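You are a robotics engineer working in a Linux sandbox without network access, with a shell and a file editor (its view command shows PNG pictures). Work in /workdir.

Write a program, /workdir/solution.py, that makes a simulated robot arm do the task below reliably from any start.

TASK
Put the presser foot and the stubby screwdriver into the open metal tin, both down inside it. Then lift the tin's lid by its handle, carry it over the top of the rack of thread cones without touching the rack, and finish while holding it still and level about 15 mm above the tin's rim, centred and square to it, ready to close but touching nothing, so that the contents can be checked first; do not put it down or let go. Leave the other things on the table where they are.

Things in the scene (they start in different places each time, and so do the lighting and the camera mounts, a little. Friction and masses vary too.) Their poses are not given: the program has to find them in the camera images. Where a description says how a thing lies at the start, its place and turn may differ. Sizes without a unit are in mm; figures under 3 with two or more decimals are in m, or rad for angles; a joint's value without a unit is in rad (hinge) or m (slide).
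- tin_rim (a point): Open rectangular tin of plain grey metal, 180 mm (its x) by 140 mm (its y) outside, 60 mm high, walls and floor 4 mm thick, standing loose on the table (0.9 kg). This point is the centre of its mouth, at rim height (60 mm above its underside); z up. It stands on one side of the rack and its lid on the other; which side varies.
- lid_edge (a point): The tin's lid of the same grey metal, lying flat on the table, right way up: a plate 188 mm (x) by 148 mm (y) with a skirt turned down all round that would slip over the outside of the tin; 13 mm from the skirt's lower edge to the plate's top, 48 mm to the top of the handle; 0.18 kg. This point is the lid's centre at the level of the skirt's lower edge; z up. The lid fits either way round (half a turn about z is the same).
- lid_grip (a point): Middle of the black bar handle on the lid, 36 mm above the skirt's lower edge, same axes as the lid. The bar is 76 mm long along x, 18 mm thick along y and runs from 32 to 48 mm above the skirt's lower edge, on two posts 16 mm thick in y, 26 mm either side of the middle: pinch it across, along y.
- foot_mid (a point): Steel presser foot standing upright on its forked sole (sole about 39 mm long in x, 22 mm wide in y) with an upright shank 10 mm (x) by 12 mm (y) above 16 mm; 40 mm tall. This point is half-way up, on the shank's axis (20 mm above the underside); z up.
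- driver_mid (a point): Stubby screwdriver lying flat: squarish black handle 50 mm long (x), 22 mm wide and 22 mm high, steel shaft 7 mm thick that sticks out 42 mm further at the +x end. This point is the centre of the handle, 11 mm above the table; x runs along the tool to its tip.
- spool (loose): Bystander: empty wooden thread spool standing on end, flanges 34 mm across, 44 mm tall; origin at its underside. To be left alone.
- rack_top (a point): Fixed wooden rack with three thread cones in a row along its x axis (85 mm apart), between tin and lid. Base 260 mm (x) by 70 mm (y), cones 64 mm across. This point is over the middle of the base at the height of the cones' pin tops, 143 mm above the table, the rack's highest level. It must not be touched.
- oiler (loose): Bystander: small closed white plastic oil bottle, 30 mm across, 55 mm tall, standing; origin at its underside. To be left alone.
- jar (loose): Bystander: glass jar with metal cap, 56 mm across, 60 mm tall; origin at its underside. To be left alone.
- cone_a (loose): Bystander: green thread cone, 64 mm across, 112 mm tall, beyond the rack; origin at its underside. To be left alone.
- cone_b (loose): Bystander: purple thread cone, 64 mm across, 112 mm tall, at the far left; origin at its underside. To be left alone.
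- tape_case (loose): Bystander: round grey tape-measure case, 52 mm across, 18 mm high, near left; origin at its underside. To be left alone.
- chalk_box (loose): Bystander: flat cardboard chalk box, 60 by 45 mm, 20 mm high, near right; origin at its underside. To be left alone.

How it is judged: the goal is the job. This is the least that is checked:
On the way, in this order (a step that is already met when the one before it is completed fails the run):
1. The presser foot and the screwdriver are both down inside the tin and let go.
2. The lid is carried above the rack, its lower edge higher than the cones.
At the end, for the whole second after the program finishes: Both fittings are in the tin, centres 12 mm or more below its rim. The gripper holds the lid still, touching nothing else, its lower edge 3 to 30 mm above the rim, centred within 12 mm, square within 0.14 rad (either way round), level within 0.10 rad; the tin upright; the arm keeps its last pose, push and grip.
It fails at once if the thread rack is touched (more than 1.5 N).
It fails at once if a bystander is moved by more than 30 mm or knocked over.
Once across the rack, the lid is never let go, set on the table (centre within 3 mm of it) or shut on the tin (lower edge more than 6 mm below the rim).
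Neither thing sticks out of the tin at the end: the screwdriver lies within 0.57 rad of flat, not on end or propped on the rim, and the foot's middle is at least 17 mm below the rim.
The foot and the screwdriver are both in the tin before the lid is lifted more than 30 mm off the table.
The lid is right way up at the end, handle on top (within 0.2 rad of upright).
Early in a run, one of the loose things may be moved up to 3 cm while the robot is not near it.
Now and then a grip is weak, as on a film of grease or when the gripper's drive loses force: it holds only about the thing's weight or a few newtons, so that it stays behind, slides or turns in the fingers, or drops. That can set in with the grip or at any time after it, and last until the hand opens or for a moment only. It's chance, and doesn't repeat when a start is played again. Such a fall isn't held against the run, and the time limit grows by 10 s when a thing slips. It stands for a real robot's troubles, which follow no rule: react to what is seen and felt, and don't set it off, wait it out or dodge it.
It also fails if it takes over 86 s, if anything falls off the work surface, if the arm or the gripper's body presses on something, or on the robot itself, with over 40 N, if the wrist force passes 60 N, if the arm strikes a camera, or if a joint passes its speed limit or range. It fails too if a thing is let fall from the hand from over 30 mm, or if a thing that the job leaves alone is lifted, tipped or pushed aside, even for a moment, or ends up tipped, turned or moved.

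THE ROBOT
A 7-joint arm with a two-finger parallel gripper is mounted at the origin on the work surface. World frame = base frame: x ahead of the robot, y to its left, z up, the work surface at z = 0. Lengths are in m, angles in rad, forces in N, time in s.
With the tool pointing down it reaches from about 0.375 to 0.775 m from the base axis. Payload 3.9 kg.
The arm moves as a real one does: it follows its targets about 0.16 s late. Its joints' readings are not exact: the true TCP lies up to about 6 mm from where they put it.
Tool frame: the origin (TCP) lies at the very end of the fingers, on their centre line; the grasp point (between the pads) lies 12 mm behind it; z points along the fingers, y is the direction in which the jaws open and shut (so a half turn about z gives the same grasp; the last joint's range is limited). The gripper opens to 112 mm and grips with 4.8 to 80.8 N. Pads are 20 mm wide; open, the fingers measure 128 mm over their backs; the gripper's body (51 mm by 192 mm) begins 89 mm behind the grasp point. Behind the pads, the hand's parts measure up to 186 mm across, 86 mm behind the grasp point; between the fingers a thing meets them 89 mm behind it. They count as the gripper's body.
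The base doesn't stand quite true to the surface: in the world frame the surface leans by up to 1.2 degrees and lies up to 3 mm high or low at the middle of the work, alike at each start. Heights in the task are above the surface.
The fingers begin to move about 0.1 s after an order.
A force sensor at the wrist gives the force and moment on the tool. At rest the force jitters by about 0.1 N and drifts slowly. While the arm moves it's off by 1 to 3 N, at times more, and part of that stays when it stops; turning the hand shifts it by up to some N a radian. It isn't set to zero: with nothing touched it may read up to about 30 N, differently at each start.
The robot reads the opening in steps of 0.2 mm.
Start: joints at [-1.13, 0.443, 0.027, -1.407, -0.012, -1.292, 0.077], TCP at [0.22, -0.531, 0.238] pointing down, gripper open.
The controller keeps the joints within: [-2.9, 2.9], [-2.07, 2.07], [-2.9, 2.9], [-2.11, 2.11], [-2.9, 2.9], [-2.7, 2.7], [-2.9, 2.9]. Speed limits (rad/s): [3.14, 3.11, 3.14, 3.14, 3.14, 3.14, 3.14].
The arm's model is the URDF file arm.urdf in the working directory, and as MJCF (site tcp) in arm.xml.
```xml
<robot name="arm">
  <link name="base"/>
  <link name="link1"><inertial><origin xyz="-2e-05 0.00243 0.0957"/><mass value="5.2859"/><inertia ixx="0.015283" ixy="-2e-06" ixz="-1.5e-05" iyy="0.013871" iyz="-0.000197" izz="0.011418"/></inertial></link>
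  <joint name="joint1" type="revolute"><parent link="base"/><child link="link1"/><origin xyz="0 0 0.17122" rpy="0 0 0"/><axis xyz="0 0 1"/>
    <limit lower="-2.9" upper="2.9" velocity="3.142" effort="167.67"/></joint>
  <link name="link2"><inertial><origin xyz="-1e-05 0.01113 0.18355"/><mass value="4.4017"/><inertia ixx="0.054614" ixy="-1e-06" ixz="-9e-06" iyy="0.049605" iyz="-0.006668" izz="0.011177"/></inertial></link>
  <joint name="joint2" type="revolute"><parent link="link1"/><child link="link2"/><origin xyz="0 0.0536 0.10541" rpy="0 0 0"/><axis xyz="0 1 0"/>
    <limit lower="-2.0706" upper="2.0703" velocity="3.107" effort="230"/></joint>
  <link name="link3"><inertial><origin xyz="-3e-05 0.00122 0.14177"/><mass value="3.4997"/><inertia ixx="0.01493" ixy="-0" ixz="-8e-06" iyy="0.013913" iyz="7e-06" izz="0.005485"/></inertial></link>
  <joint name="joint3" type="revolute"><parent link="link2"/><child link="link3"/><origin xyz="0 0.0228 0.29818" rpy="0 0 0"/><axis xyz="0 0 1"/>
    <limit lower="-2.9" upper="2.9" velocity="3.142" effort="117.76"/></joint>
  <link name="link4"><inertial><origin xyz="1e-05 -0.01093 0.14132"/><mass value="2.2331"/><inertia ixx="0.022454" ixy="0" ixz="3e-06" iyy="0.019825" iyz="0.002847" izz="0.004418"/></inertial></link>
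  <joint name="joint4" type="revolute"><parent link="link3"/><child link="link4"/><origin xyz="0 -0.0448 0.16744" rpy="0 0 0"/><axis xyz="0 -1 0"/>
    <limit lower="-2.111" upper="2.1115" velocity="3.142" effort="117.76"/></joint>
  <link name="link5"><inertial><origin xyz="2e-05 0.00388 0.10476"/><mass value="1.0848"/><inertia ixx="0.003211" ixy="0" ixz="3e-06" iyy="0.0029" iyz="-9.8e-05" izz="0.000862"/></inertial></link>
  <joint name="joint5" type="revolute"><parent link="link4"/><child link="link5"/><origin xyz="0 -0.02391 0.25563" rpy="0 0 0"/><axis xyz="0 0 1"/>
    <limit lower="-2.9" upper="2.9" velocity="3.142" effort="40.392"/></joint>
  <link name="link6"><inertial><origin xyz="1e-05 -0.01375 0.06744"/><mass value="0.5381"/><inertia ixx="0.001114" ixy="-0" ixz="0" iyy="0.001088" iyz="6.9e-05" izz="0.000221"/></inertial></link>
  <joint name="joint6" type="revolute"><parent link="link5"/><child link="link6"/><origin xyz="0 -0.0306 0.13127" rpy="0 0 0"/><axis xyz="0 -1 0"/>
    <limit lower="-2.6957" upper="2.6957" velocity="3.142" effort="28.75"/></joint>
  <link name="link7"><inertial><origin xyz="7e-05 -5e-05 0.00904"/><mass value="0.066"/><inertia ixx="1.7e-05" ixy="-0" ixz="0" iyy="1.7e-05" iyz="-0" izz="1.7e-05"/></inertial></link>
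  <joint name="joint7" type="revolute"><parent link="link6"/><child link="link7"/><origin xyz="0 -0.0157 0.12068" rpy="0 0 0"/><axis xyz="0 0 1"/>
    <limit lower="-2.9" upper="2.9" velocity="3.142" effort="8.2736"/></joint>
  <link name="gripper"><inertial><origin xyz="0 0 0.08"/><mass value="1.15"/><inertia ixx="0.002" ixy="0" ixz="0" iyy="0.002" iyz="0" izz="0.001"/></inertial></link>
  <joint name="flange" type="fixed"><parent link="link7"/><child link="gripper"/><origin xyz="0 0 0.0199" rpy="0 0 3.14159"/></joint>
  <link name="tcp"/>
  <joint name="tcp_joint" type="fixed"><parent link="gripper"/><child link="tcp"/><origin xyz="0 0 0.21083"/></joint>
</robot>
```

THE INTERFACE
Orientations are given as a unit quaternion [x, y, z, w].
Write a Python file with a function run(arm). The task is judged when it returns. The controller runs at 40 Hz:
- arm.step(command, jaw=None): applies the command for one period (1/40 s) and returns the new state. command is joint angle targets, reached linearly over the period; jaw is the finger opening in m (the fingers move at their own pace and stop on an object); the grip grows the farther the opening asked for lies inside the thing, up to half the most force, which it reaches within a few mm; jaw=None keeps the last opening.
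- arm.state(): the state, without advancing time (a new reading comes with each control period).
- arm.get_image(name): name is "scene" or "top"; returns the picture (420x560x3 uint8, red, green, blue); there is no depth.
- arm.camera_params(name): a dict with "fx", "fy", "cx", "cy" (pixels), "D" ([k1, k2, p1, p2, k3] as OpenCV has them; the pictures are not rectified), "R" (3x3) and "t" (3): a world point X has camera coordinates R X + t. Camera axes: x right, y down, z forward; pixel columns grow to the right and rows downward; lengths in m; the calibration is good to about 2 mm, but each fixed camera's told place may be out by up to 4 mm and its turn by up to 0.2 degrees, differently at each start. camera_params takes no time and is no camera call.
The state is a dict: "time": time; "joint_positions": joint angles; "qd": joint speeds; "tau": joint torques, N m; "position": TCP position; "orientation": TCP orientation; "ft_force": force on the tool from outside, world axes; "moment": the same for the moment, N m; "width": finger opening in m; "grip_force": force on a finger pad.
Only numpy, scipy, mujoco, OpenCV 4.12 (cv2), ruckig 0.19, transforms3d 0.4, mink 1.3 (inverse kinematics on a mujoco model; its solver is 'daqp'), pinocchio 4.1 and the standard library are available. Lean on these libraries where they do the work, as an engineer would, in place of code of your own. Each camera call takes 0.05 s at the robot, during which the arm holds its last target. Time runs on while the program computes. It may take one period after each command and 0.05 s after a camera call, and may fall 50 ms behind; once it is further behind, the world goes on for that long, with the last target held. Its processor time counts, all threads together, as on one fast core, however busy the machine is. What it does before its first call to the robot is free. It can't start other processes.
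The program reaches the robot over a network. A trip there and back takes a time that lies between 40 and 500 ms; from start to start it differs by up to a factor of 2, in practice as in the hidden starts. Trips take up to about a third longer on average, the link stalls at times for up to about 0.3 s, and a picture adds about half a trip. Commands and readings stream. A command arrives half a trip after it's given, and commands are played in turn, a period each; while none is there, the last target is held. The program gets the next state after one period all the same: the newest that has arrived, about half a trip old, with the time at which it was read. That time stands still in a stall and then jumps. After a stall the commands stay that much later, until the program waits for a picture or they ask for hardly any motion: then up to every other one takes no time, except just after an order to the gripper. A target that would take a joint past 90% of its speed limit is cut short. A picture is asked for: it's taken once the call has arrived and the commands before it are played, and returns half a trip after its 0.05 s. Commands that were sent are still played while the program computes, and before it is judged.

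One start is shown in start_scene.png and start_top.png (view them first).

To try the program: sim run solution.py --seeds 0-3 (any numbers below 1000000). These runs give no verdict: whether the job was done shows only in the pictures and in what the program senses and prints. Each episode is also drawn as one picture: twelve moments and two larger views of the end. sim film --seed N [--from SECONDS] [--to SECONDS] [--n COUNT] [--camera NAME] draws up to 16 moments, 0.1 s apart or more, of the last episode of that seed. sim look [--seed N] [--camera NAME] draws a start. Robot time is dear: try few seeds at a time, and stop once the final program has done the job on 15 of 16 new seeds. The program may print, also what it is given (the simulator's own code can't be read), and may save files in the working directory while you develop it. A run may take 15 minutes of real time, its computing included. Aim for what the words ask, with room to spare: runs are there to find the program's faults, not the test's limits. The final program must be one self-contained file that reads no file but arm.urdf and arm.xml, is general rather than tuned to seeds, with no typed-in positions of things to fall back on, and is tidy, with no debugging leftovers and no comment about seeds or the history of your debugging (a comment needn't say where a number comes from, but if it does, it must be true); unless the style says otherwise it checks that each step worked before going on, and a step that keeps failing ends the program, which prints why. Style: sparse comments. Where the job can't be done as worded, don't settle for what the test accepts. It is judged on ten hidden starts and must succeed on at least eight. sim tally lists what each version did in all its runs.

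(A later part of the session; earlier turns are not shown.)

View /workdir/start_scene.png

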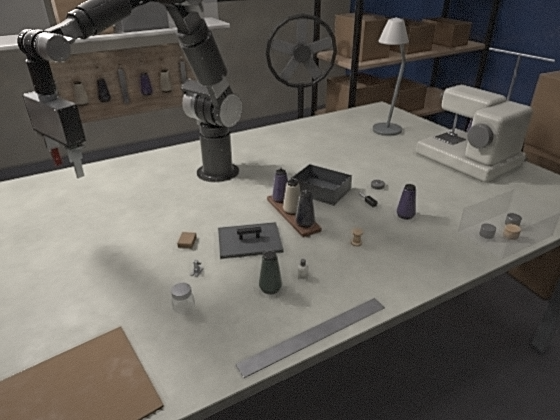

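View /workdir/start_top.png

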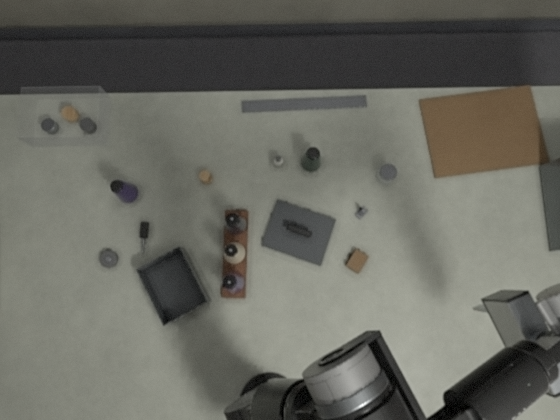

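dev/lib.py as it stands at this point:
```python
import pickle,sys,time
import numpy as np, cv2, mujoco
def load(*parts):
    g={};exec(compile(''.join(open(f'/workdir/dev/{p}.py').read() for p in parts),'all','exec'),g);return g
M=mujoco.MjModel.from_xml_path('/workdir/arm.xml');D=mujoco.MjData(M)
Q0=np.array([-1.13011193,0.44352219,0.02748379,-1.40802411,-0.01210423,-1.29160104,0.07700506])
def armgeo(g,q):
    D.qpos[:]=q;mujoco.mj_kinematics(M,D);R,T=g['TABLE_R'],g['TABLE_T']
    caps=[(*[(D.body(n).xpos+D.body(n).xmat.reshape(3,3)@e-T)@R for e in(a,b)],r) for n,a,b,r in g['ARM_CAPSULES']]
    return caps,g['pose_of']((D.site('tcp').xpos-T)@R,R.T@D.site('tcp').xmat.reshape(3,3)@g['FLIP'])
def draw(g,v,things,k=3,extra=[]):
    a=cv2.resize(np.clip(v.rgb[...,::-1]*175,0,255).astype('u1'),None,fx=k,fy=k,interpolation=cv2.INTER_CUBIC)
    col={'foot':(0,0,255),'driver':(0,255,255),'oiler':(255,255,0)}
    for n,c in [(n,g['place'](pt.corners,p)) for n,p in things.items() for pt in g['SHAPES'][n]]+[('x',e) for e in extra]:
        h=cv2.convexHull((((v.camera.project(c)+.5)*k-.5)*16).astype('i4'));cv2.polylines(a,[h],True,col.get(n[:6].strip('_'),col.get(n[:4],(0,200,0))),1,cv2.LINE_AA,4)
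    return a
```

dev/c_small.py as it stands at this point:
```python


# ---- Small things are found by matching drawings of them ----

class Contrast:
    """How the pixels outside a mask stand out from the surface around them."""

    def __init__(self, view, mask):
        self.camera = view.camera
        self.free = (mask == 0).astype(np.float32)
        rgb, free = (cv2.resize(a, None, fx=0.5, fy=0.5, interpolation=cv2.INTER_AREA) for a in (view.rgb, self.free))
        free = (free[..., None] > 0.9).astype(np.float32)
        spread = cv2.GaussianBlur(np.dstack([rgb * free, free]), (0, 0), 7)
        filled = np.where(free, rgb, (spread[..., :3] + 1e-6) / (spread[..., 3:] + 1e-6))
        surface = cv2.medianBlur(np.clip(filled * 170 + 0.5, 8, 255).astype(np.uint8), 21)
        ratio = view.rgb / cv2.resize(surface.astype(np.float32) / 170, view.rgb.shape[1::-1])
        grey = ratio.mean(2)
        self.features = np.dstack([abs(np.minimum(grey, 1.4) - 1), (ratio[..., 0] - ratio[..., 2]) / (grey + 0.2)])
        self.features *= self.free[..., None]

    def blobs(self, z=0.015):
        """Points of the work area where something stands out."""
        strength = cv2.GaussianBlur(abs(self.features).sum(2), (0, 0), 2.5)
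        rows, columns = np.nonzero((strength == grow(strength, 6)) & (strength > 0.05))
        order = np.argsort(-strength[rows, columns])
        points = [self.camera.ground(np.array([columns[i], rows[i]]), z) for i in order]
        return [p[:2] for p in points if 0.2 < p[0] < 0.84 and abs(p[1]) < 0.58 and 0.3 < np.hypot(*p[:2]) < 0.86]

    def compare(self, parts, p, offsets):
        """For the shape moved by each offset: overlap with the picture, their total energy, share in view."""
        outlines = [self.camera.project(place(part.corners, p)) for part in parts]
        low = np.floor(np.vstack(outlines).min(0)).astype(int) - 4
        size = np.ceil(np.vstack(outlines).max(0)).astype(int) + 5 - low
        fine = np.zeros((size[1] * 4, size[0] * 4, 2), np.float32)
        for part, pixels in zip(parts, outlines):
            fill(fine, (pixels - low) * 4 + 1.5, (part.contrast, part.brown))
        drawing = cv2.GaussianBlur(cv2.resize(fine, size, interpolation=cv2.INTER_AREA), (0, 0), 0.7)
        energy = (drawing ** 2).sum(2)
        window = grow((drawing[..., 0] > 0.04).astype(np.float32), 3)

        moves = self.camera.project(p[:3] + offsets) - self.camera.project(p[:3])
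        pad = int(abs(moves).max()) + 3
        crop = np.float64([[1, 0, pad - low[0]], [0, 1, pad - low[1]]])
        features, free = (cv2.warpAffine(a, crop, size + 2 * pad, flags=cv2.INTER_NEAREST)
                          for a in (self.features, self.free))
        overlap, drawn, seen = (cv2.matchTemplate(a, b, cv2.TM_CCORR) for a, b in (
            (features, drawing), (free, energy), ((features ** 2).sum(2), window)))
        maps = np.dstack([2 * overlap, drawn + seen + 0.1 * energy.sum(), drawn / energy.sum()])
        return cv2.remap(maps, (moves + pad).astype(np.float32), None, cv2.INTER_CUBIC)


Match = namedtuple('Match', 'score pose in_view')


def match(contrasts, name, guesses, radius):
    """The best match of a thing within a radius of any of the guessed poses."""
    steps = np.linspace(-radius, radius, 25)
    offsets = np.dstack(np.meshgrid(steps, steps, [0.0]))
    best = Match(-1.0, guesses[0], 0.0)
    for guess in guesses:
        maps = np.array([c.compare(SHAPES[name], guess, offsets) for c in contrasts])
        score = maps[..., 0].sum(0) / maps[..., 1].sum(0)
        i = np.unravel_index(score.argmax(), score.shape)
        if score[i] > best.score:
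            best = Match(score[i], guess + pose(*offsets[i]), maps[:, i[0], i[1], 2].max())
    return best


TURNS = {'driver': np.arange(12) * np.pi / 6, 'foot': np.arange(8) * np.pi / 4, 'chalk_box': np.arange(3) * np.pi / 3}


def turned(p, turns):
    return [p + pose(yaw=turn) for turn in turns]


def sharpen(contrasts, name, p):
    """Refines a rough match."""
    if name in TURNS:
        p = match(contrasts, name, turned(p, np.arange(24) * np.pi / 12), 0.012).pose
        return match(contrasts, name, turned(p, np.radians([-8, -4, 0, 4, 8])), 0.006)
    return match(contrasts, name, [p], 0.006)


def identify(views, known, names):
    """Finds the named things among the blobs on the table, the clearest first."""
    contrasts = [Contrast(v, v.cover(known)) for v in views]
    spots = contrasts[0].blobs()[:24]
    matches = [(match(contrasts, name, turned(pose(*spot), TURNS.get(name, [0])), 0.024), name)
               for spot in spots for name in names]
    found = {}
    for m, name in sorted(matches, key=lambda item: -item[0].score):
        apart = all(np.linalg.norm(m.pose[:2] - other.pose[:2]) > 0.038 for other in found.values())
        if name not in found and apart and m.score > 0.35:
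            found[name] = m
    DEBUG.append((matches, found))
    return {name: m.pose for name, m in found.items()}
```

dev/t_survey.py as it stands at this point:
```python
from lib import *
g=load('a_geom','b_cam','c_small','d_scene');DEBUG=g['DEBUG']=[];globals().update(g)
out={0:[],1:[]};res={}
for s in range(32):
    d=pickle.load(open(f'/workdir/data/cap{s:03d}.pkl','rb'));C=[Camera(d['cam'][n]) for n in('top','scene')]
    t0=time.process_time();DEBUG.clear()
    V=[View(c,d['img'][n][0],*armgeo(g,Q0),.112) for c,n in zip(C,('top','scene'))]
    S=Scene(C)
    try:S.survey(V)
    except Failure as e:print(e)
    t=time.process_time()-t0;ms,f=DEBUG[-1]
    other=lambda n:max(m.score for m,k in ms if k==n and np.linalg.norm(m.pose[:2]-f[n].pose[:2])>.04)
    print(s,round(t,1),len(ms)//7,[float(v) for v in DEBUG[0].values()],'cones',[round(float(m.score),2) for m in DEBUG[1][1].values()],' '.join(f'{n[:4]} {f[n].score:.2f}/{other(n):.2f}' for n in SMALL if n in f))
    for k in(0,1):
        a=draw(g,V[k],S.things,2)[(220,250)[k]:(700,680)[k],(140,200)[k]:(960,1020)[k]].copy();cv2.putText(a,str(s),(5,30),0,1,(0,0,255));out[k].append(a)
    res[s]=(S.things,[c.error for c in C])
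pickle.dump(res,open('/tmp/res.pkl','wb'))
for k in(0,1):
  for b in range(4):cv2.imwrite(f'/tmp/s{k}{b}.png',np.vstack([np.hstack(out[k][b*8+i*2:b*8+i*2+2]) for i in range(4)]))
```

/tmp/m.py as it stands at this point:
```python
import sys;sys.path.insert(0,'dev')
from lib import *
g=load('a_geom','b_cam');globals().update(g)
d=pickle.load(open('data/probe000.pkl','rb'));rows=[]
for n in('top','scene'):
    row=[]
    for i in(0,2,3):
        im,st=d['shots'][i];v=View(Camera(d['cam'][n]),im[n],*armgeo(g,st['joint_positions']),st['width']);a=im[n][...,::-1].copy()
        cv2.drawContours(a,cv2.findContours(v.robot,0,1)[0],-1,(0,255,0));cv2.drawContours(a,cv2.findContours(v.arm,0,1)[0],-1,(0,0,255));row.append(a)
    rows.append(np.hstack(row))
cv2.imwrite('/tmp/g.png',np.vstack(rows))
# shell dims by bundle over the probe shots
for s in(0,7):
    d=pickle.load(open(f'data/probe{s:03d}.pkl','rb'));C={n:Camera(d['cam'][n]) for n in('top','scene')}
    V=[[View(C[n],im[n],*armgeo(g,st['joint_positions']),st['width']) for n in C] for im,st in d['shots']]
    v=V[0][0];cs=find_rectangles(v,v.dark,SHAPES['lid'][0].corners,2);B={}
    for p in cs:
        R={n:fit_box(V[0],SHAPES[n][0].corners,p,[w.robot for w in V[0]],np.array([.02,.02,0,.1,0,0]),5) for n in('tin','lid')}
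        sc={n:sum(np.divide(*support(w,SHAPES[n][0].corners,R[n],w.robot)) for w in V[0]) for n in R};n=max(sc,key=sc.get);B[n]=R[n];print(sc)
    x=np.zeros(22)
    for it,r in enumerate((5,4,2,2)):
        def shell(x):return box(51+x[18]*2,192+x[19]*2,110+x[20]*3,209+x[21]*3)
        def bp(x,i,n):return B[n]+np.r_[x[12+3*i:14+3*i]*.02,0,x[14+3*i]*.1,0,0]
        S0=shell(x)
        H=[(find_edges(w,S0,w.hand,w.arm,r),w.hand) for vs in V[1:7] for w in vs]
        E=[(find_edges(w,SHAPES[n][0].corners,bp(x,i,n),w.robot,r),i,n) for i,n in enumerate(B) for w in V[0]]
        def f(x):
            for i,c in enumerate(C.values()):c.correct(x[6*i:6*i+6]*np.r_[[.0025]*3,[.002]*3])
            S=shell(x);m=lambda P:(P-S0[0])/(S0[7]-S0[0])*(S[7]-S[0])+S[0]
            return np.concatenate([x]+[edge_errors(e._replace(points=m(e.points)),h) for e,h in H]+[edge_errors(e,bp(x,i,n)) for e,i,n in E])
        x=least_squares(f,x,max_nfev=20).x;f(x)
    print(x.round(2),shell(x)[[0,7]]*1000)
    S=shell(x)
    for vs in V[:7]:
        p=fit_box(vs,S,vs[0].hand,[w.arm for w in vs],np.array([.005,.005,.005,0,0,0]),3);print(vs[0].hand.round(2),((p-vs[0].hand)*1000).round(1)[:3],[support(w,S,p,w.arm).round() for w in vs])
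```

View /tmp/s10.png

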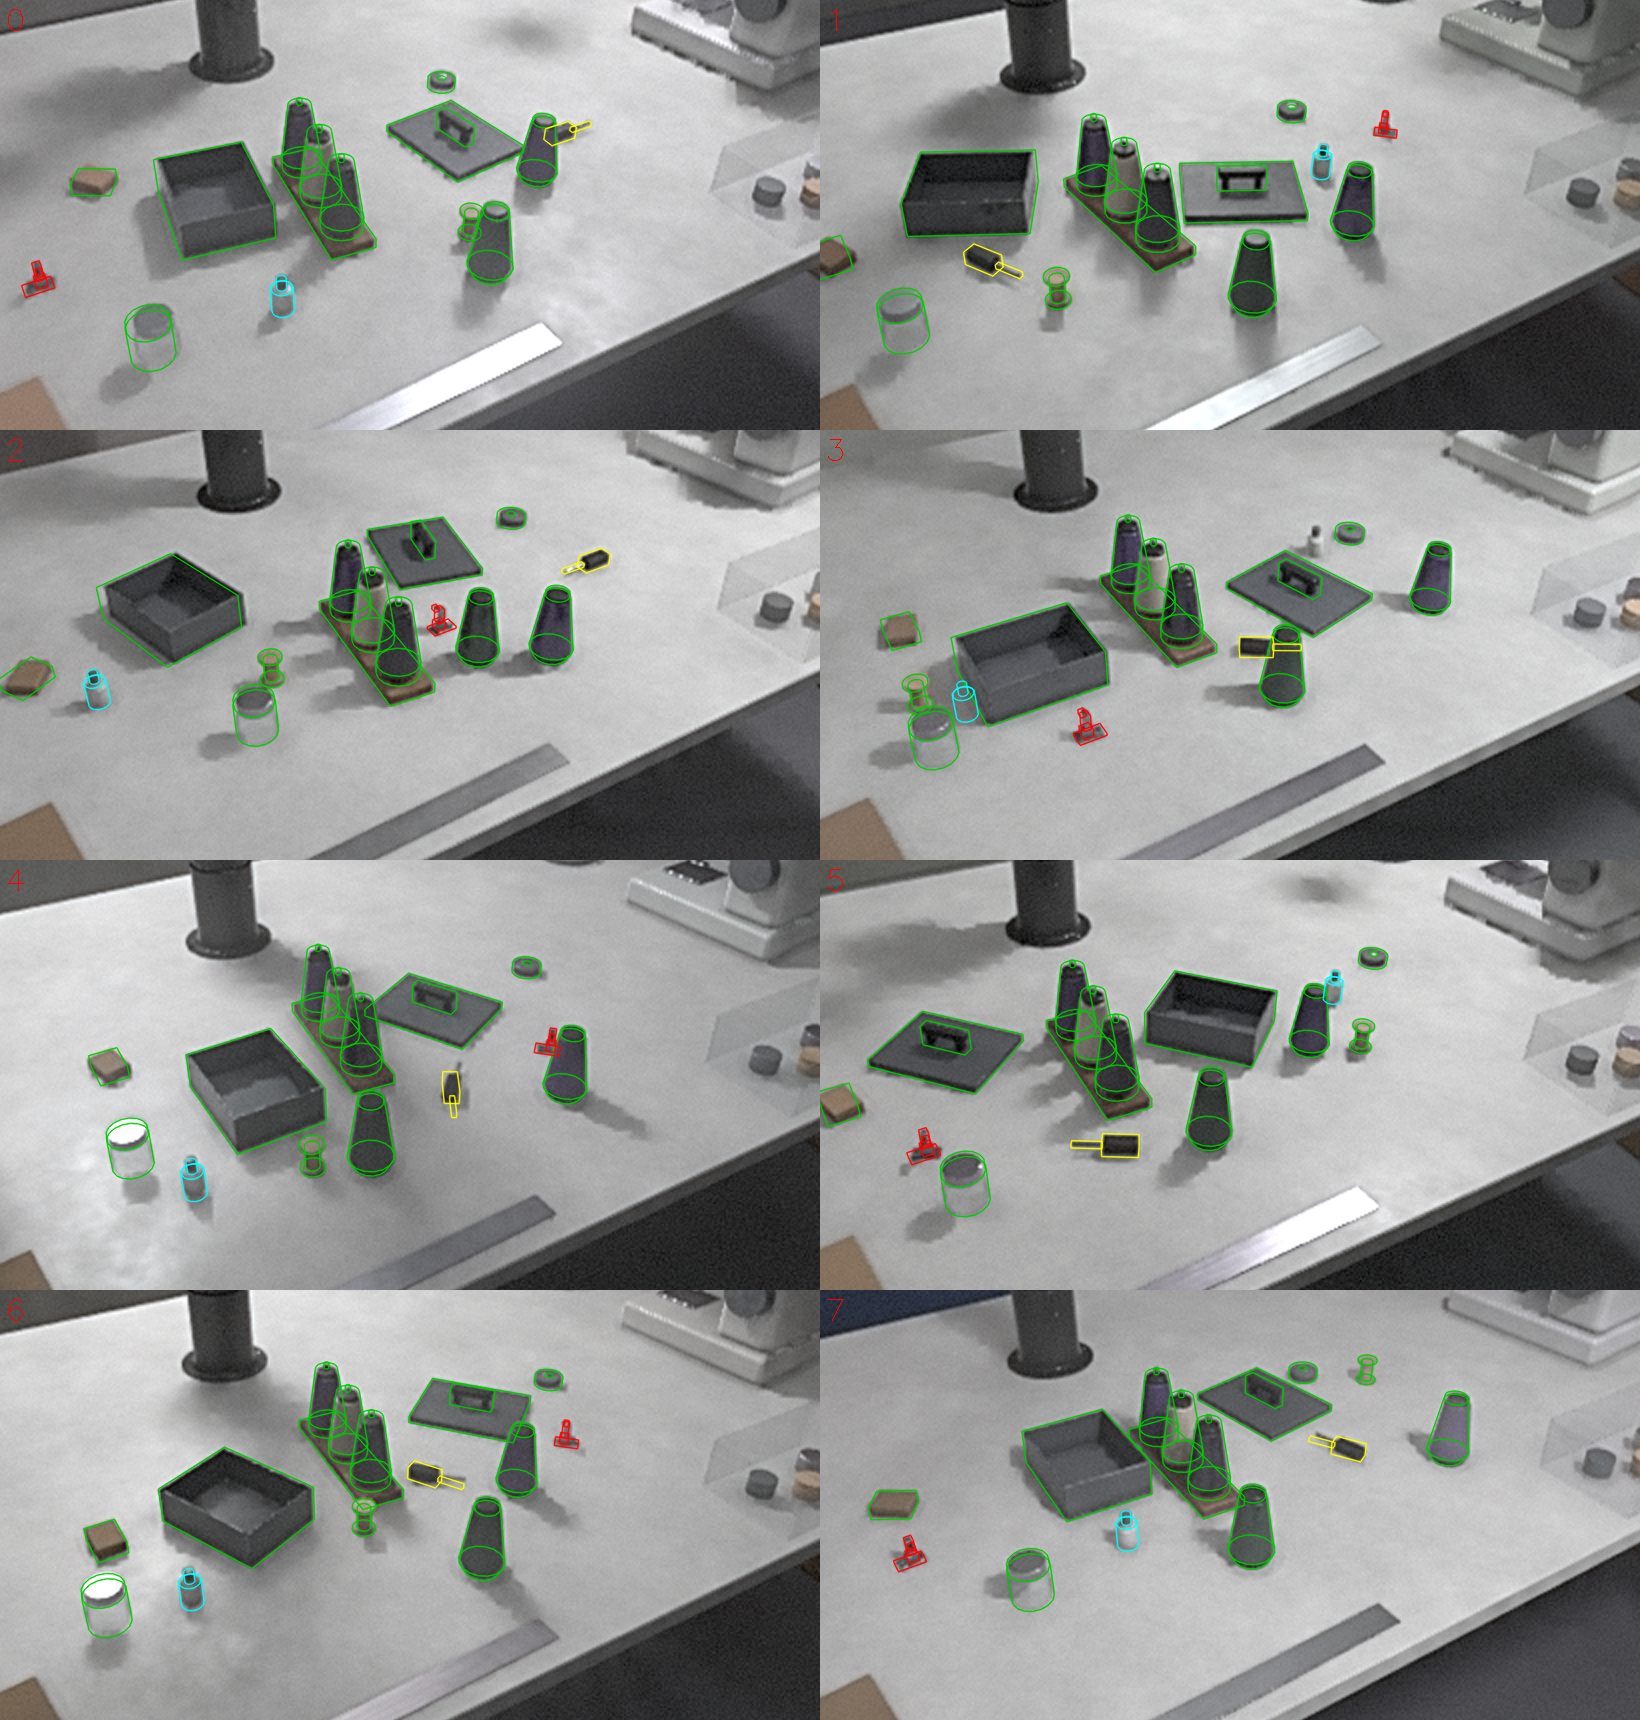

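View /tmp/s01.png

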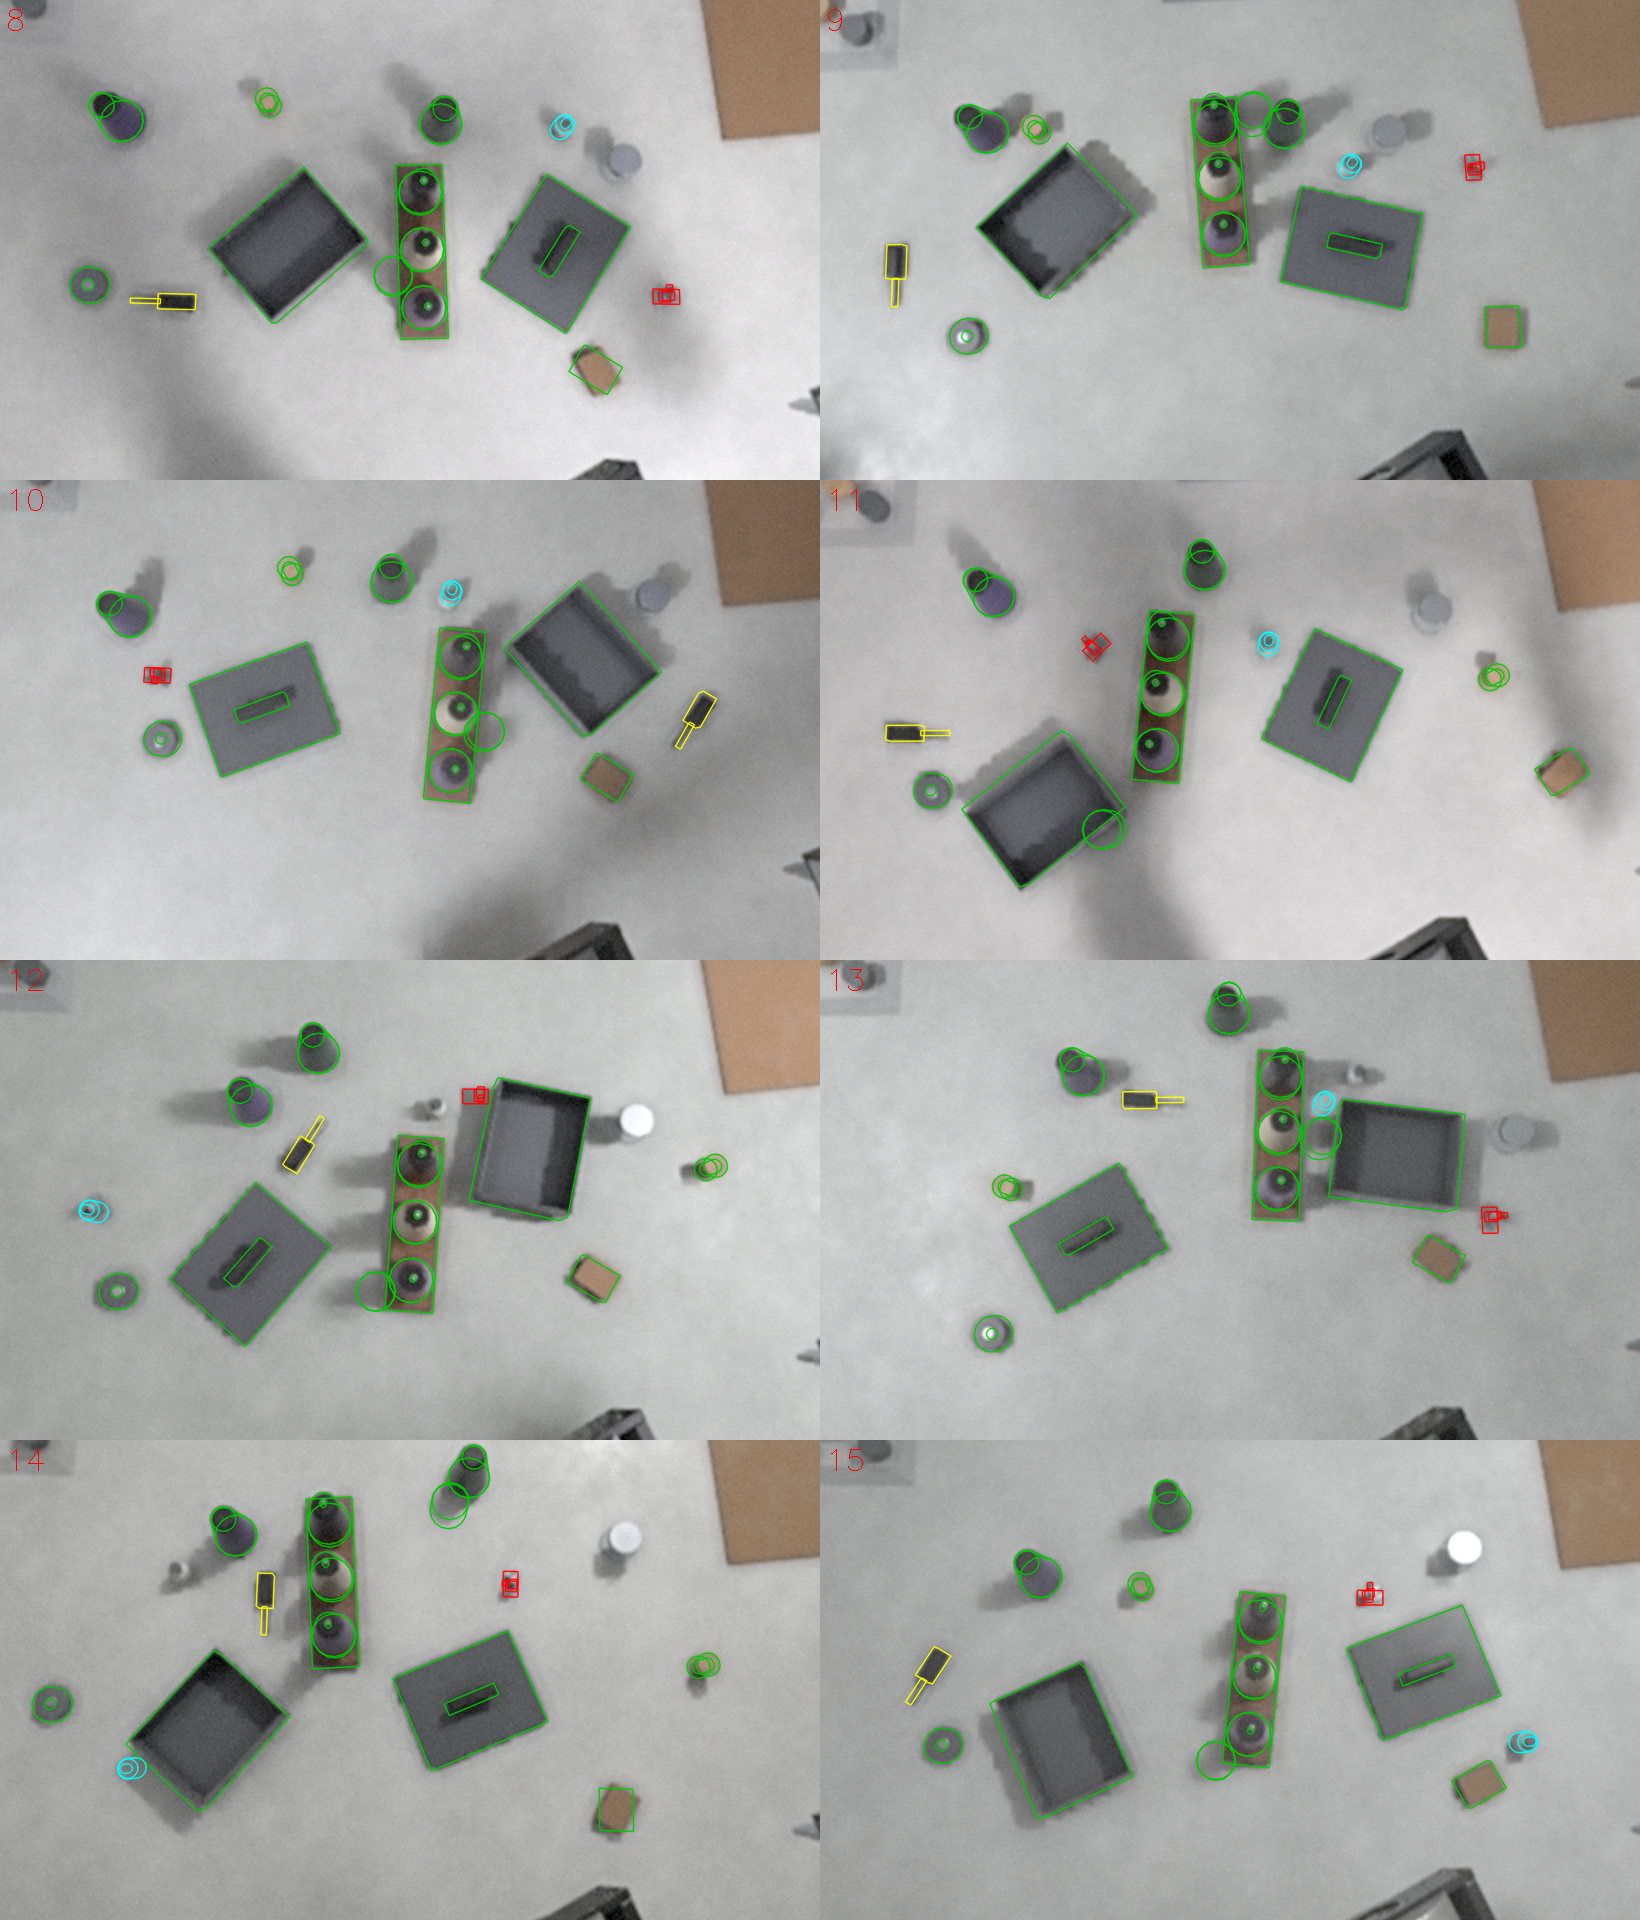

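```bash
cd /workdir/dev; python - <<'E'
s=open('c_small.py').read()
s=s.replace("""        self.features *= self.free[..., None]
""","""        self.features *= self.free[..., None]
        self.strength = cv2.GaussianBlur(abs(self.features).sum(2), (0, 0), 2.5)
        around = cv2.GaussianBlur(self.features, (0, 0), 3) / (cv2.GaussianBlur(self.free, (0, 0), 3)[..., None] + 1e-3)
        self.features = (self.features - HP * around) * self.free[..., None]
""").replace("""        strength = cv2.GaussianBlur(abs(self.features).sum(2), (0, 0), 2.5)
        rows""","""        strength = self.strength
        rows""").replace("- 4\n","- 6\n").replace("+ 5 - low","+ 7 - low").replace("""        energy = (drawing ** 2).sum(2)
        window = grow((drawing[..., 0] > 0.04).astype(np.float32), 3)
""","""        window = grow((drawing[..., 0] > 0.04).astype(np.float32), 3)
        drawing = (drawing - HP * cv2.GaussianBlur(drawing, (0, 0), 3, borderType=cv2.BORDER_CONSTANT)) * window[..., None]
        energy = (drawing ** 2).sum(2)
""").replace("class Contrast:","HP = 0.9\nclass Contrast:").replace("m.score > 0.35","m.score > 0.2")
open('c_small.py','w').write(s)
E
OMP_NUM_THREADS=1 python t_survey.py | sed 's/\[.*cones//'
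cat > t_tin.py <<'E'
from lib import *
g=load('a_geom','b_cam','c_small','d_scene');DEBUG=g['DEBUG']=[];globals().update(g)
res=pickle.load(open('/tmp/res.pkl','rb'));T=[]
for s in eval(sys.argv[1]):
    d=pickle.load(open(f'/workdir/data/cap{s:03d}.pkl','rb'));th,err=res[s]
    for n,e in zip(('top','scene'),err):
        c=Camera(d['cam'][n]);c.correct(e);u=np.round(c.project(th['tin'][:3]+[0,0,.03])).astype(int)
        a=cv2.resize(np.clip(d['img'][n][0][u[1]-45:u[1]+45,u[0]-50:u[0]+50,::-1]*1.7,0,255).astype('u1'),None,fx=4,fy=4,interpolation=cv2.INTER_CUBIC)
        for p in c.project(place(SHAPES['tin'][0].corners,th['tin'])):cv2.circle(a,tuple(((p-u+[50.5,45.5])*4).astype(int)),2,(0,0,255),-1)
        T.append(a)
cv2.imwrite('/tmp/g.png',np.vstack([np.hstack(T[i:i+4]) for i in range(0,len(T),4)]))
E
python t_tin.py "[0,2,8,10,11,13,14,19,24,30]"
```

View /tmp/g.png

```text
0 3.9 24  [0.69, 0.45] driv 0.74/0.44 chal 0.42/0.28 spoo 0.48/0.26 tape 0.65/0.43 jar 0.41/0.38 oile 0.62/0.41 foot 0.71/0.53
1 2.8 22  [0.72, 0.58] driv 0.60/0.48 chal 0.40/0.27 spoo 0.55/0.35 tape 0.77/0.48 jar 0.44/0.43 oile 0.66/0.39 foot 0.75/0.52
2 4.1 24  [0.74, 0.63] driv 0.73/0.54 chal 0.45/0.31 spoo 0.60/0.32 tape 0.72/0.46 jar 0.50/0.46 oile 0.63/0.41 foot 0.66/0.53
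3 2.9 24  [0.77, 0.62] driv 0.72/0.47 chal 0.43/0.26 spoo 0.38/0.37 tape 0.67/0.49 jar 0.47/0.43 oile 0.66/0.47 foot 0.74/0.51
4 3.2 24  [0.67, 0.65] driv 0.64/0.50 chal 0.45/0.27 spoo 0.50/0.27 tape 0.75/0.49 jar 0.52/0.47 oile 0.59/0.37 foot 0.81/0.64
5 3.3 24  [0.69, 0.67] driv 0.73/0.55 chal 0.46/0.27 spoo 0.50/0.37 tape 0.75/0.56 jar 0.51/0.51 oile 0.70/0.42 foot 0.65/0.60
6 3.0 23  [0.7, 0.65] driv 0.65/0.49 chal 0.58/0.27 spoo 0.49/0.31 tape 0.71/0.56 jar 0.53/0.38 oile 0.56/0.49 foot 0.75/0.58
7 3.1 22  [0.76, 0.75] driv 0.65/0.60 chal 0.58/0.33 spoo 0.53/0.25 tape 0.76/0.54 jar 0.58/0.43 oile 0.64/0.47 foot 0.65/0.62
8 4.4 24  [0.77, 0.47] driv 0.77/0.44 chal 0.40/0.26 spoo 0.52/0.29 tape 0.76/0.49 jar 0.52/0.50 oile 0.74/0.60 foot 0.75/0.52
9 4.3 24  [0.75, 0.58] driv 0.77/0.48 chal 0.50/0.26 spoo 0.46/0.36 tape 0.67/0.56 jar 0.48/0.40 oile 0.45/0.45 foot 0.67/0.63
10 3.0 24  [0.77, 0.63] driv 0.69/0.46 chal 0.54/0.25 spoo 0.49/0.27 tape 0.71/0.49 jar 0.41/0.38 oile 0.61/0.43 foot 0.69/0.56
11 2.9 24  [0.75, 0.58] driv 0.76/0.54 chal 0.53/0.28 spoo 0.55/0.27 tape 0.75/0.45 jar 0.37/0.34 oile 0.70/0.36 foot 0.63/0.51
12 2.9 24  [0.6, 0.59] driv 0.71/0.48 chal 0.54/0.27 spoo 0.53/0.26 tape 0.74/0.54 jar 0.42/0.41 oile 0.45/0.39 foot 0.63/0.59
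13 4.3 24  [0.72, 0.6] driv 0.70/0.52 chal 0.52/0.27 spoo 0.52/0.26 tape 0.69/0.51 jar 0.41/0.39 oile 0.40/0.39 foot 0.64/0.57
14 4.2 24  [0.82, 0.82] driv 0.77/0.49 chal 0.38/0.32 spoo 0.51/0.31 tape 0.78/0.51 jar 0.47/0.51 oile 0.54/0.49 foot 0.61/0.60
15 4.0 24  [0.74, 0.7] driv 0.77/0.47 chal 0.62/0.29 spoo 0.54/0.29 tape 0.79/0.49 jar 0.50/0.49 oile 0.71/0.45 foot 0.60/0.56
16 3.8 24  [0.77, 0.64] driv 0.78/0.46 chal 0.40/0.25 spoo 0.52/0.28 tape 0.73/0.51 jar 0.40/0.40 oile 0.64/0.42 foot 0.68/0.63
17 3.7 24  [0.71, 0.5] driv 0.75/0.51 chal 0.55/0.26 spoo 0.52/0.26 tape 0.71/0.47 jar 0.54/0.50 oile 0.67/0.38 foot 0.67/0.51
18 4.3 24  [0.66, 0.48] driv 0.59/0.50 chal 0.43/0.25 spoo 0.49/0.27 tape 0.69/0.51 jar 0.55/0.51 oile 0.41/0.40 foot 0.66/0.50
19 4.7 24  [0.74, 0.67] driv 0.61/0.50 chal 0.58/0.25 spoo 0.55/0.31 tape 0.79/0.47 jar 0.50/0.46 oile 0.58/0.48 foot 0.53/0.51
20 4.5 24  [0.77, 0.67] driv 0.61/0.51 chal 0.49/0.25 spoo 0.59/0.28 tape 0.83/0.43 jar 0.55/0.47 oile 0.75/0.41 foot 0.64/0.53
21 4.0 22  [0.77, 0.7] driv 0.62/0.62 chal 0.53/0.35 spoo 0.48/0.37 tape 0.75/0.57 jar 0.56/0.54 oile 0.73/0.41 foot 0.79/0.61
22 4.7 24  [0.72, 0.71] driv 0.67/0.49 chal 0.35/0.28 spoo 0.43/0.26 tape 0.81/0.52 jar 0.52/0.49 oile 0.72/0.41 foot 0.68/0.54
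23 4.6 23  [0.79, 0.78] driv 0.57/0.51 chal 0.45/0.28 spoo 0.54/0.33 tape 0.69/0.51 jar 0.53/0.51 oile 0.62/0.53 foot 0.62/0.57
24 4.7 24  [0.75, 0.63] driv 0.58/0.47 chal 0.39/0.26 spoo 0.43/0.27 tape 0.70/0.44 jar 0.40/0.39 oile 0.60/0.39 foot 0.56/0.53
25 4.5 23  [0.74, 0.65] driv 0.73/0.43 chal 0.55/0.25 spoo 0.45/0.28 tape 0.71/0.49 jar 0.53/0.46 oile 0.63/0.39 foot 0.69/0.55
26 3.9 24  [0.76, 0.69] driv 0.66/0.45 chal 0.46/0.30 spoo 0.56/0.27 tape 0.70/0.53 jar 0.53/0.45 oile 0.53/0.52 foot 0.57/0.56
27 3.1 22  [0.8, 0.79] driv 0.72/0.42 chal 0.48/0.27 spoo 0.53/0.28 tape 0.71/0.50 jar 0.41/0.38 oile 0.51/0.50 foot 0.68/0.52
28 3.5 24  [0.79, 0.77] driv 0.63/0.40 chal 0.32/0.24 spoo 0.47/0.30 tape 0.72/0.45 jar 0.47/0.43 oile 0.64/0.46 foot 0.60/0.53
29 4.5 24  [0.74, 0.7] driv 0.58/0.47 chal 0.50/0.29 spoo 0.53/0.32 tape 0.75/0.46 jar 0.43/0.41 oile 0.55/0.39 foot 0.59/0.56
30 3.6 24  [0.63, 0.61] driv 0.70/0.51 chal 0.59/0.26 spoo 0.54/0.30 tape 0.77/0.48 jar 0.48/0.46 oile 0.40/0.38 foot 0.55/0.49
31 4.6 24  [0.69, 0.69] driv 0.77/0.48 chal 0.44/0.32 spoo 0.50/0.25 tape 0.77/0.46 jar 0.53/0.47 oile 0.77/0.42 foot 0.72/0.55
```

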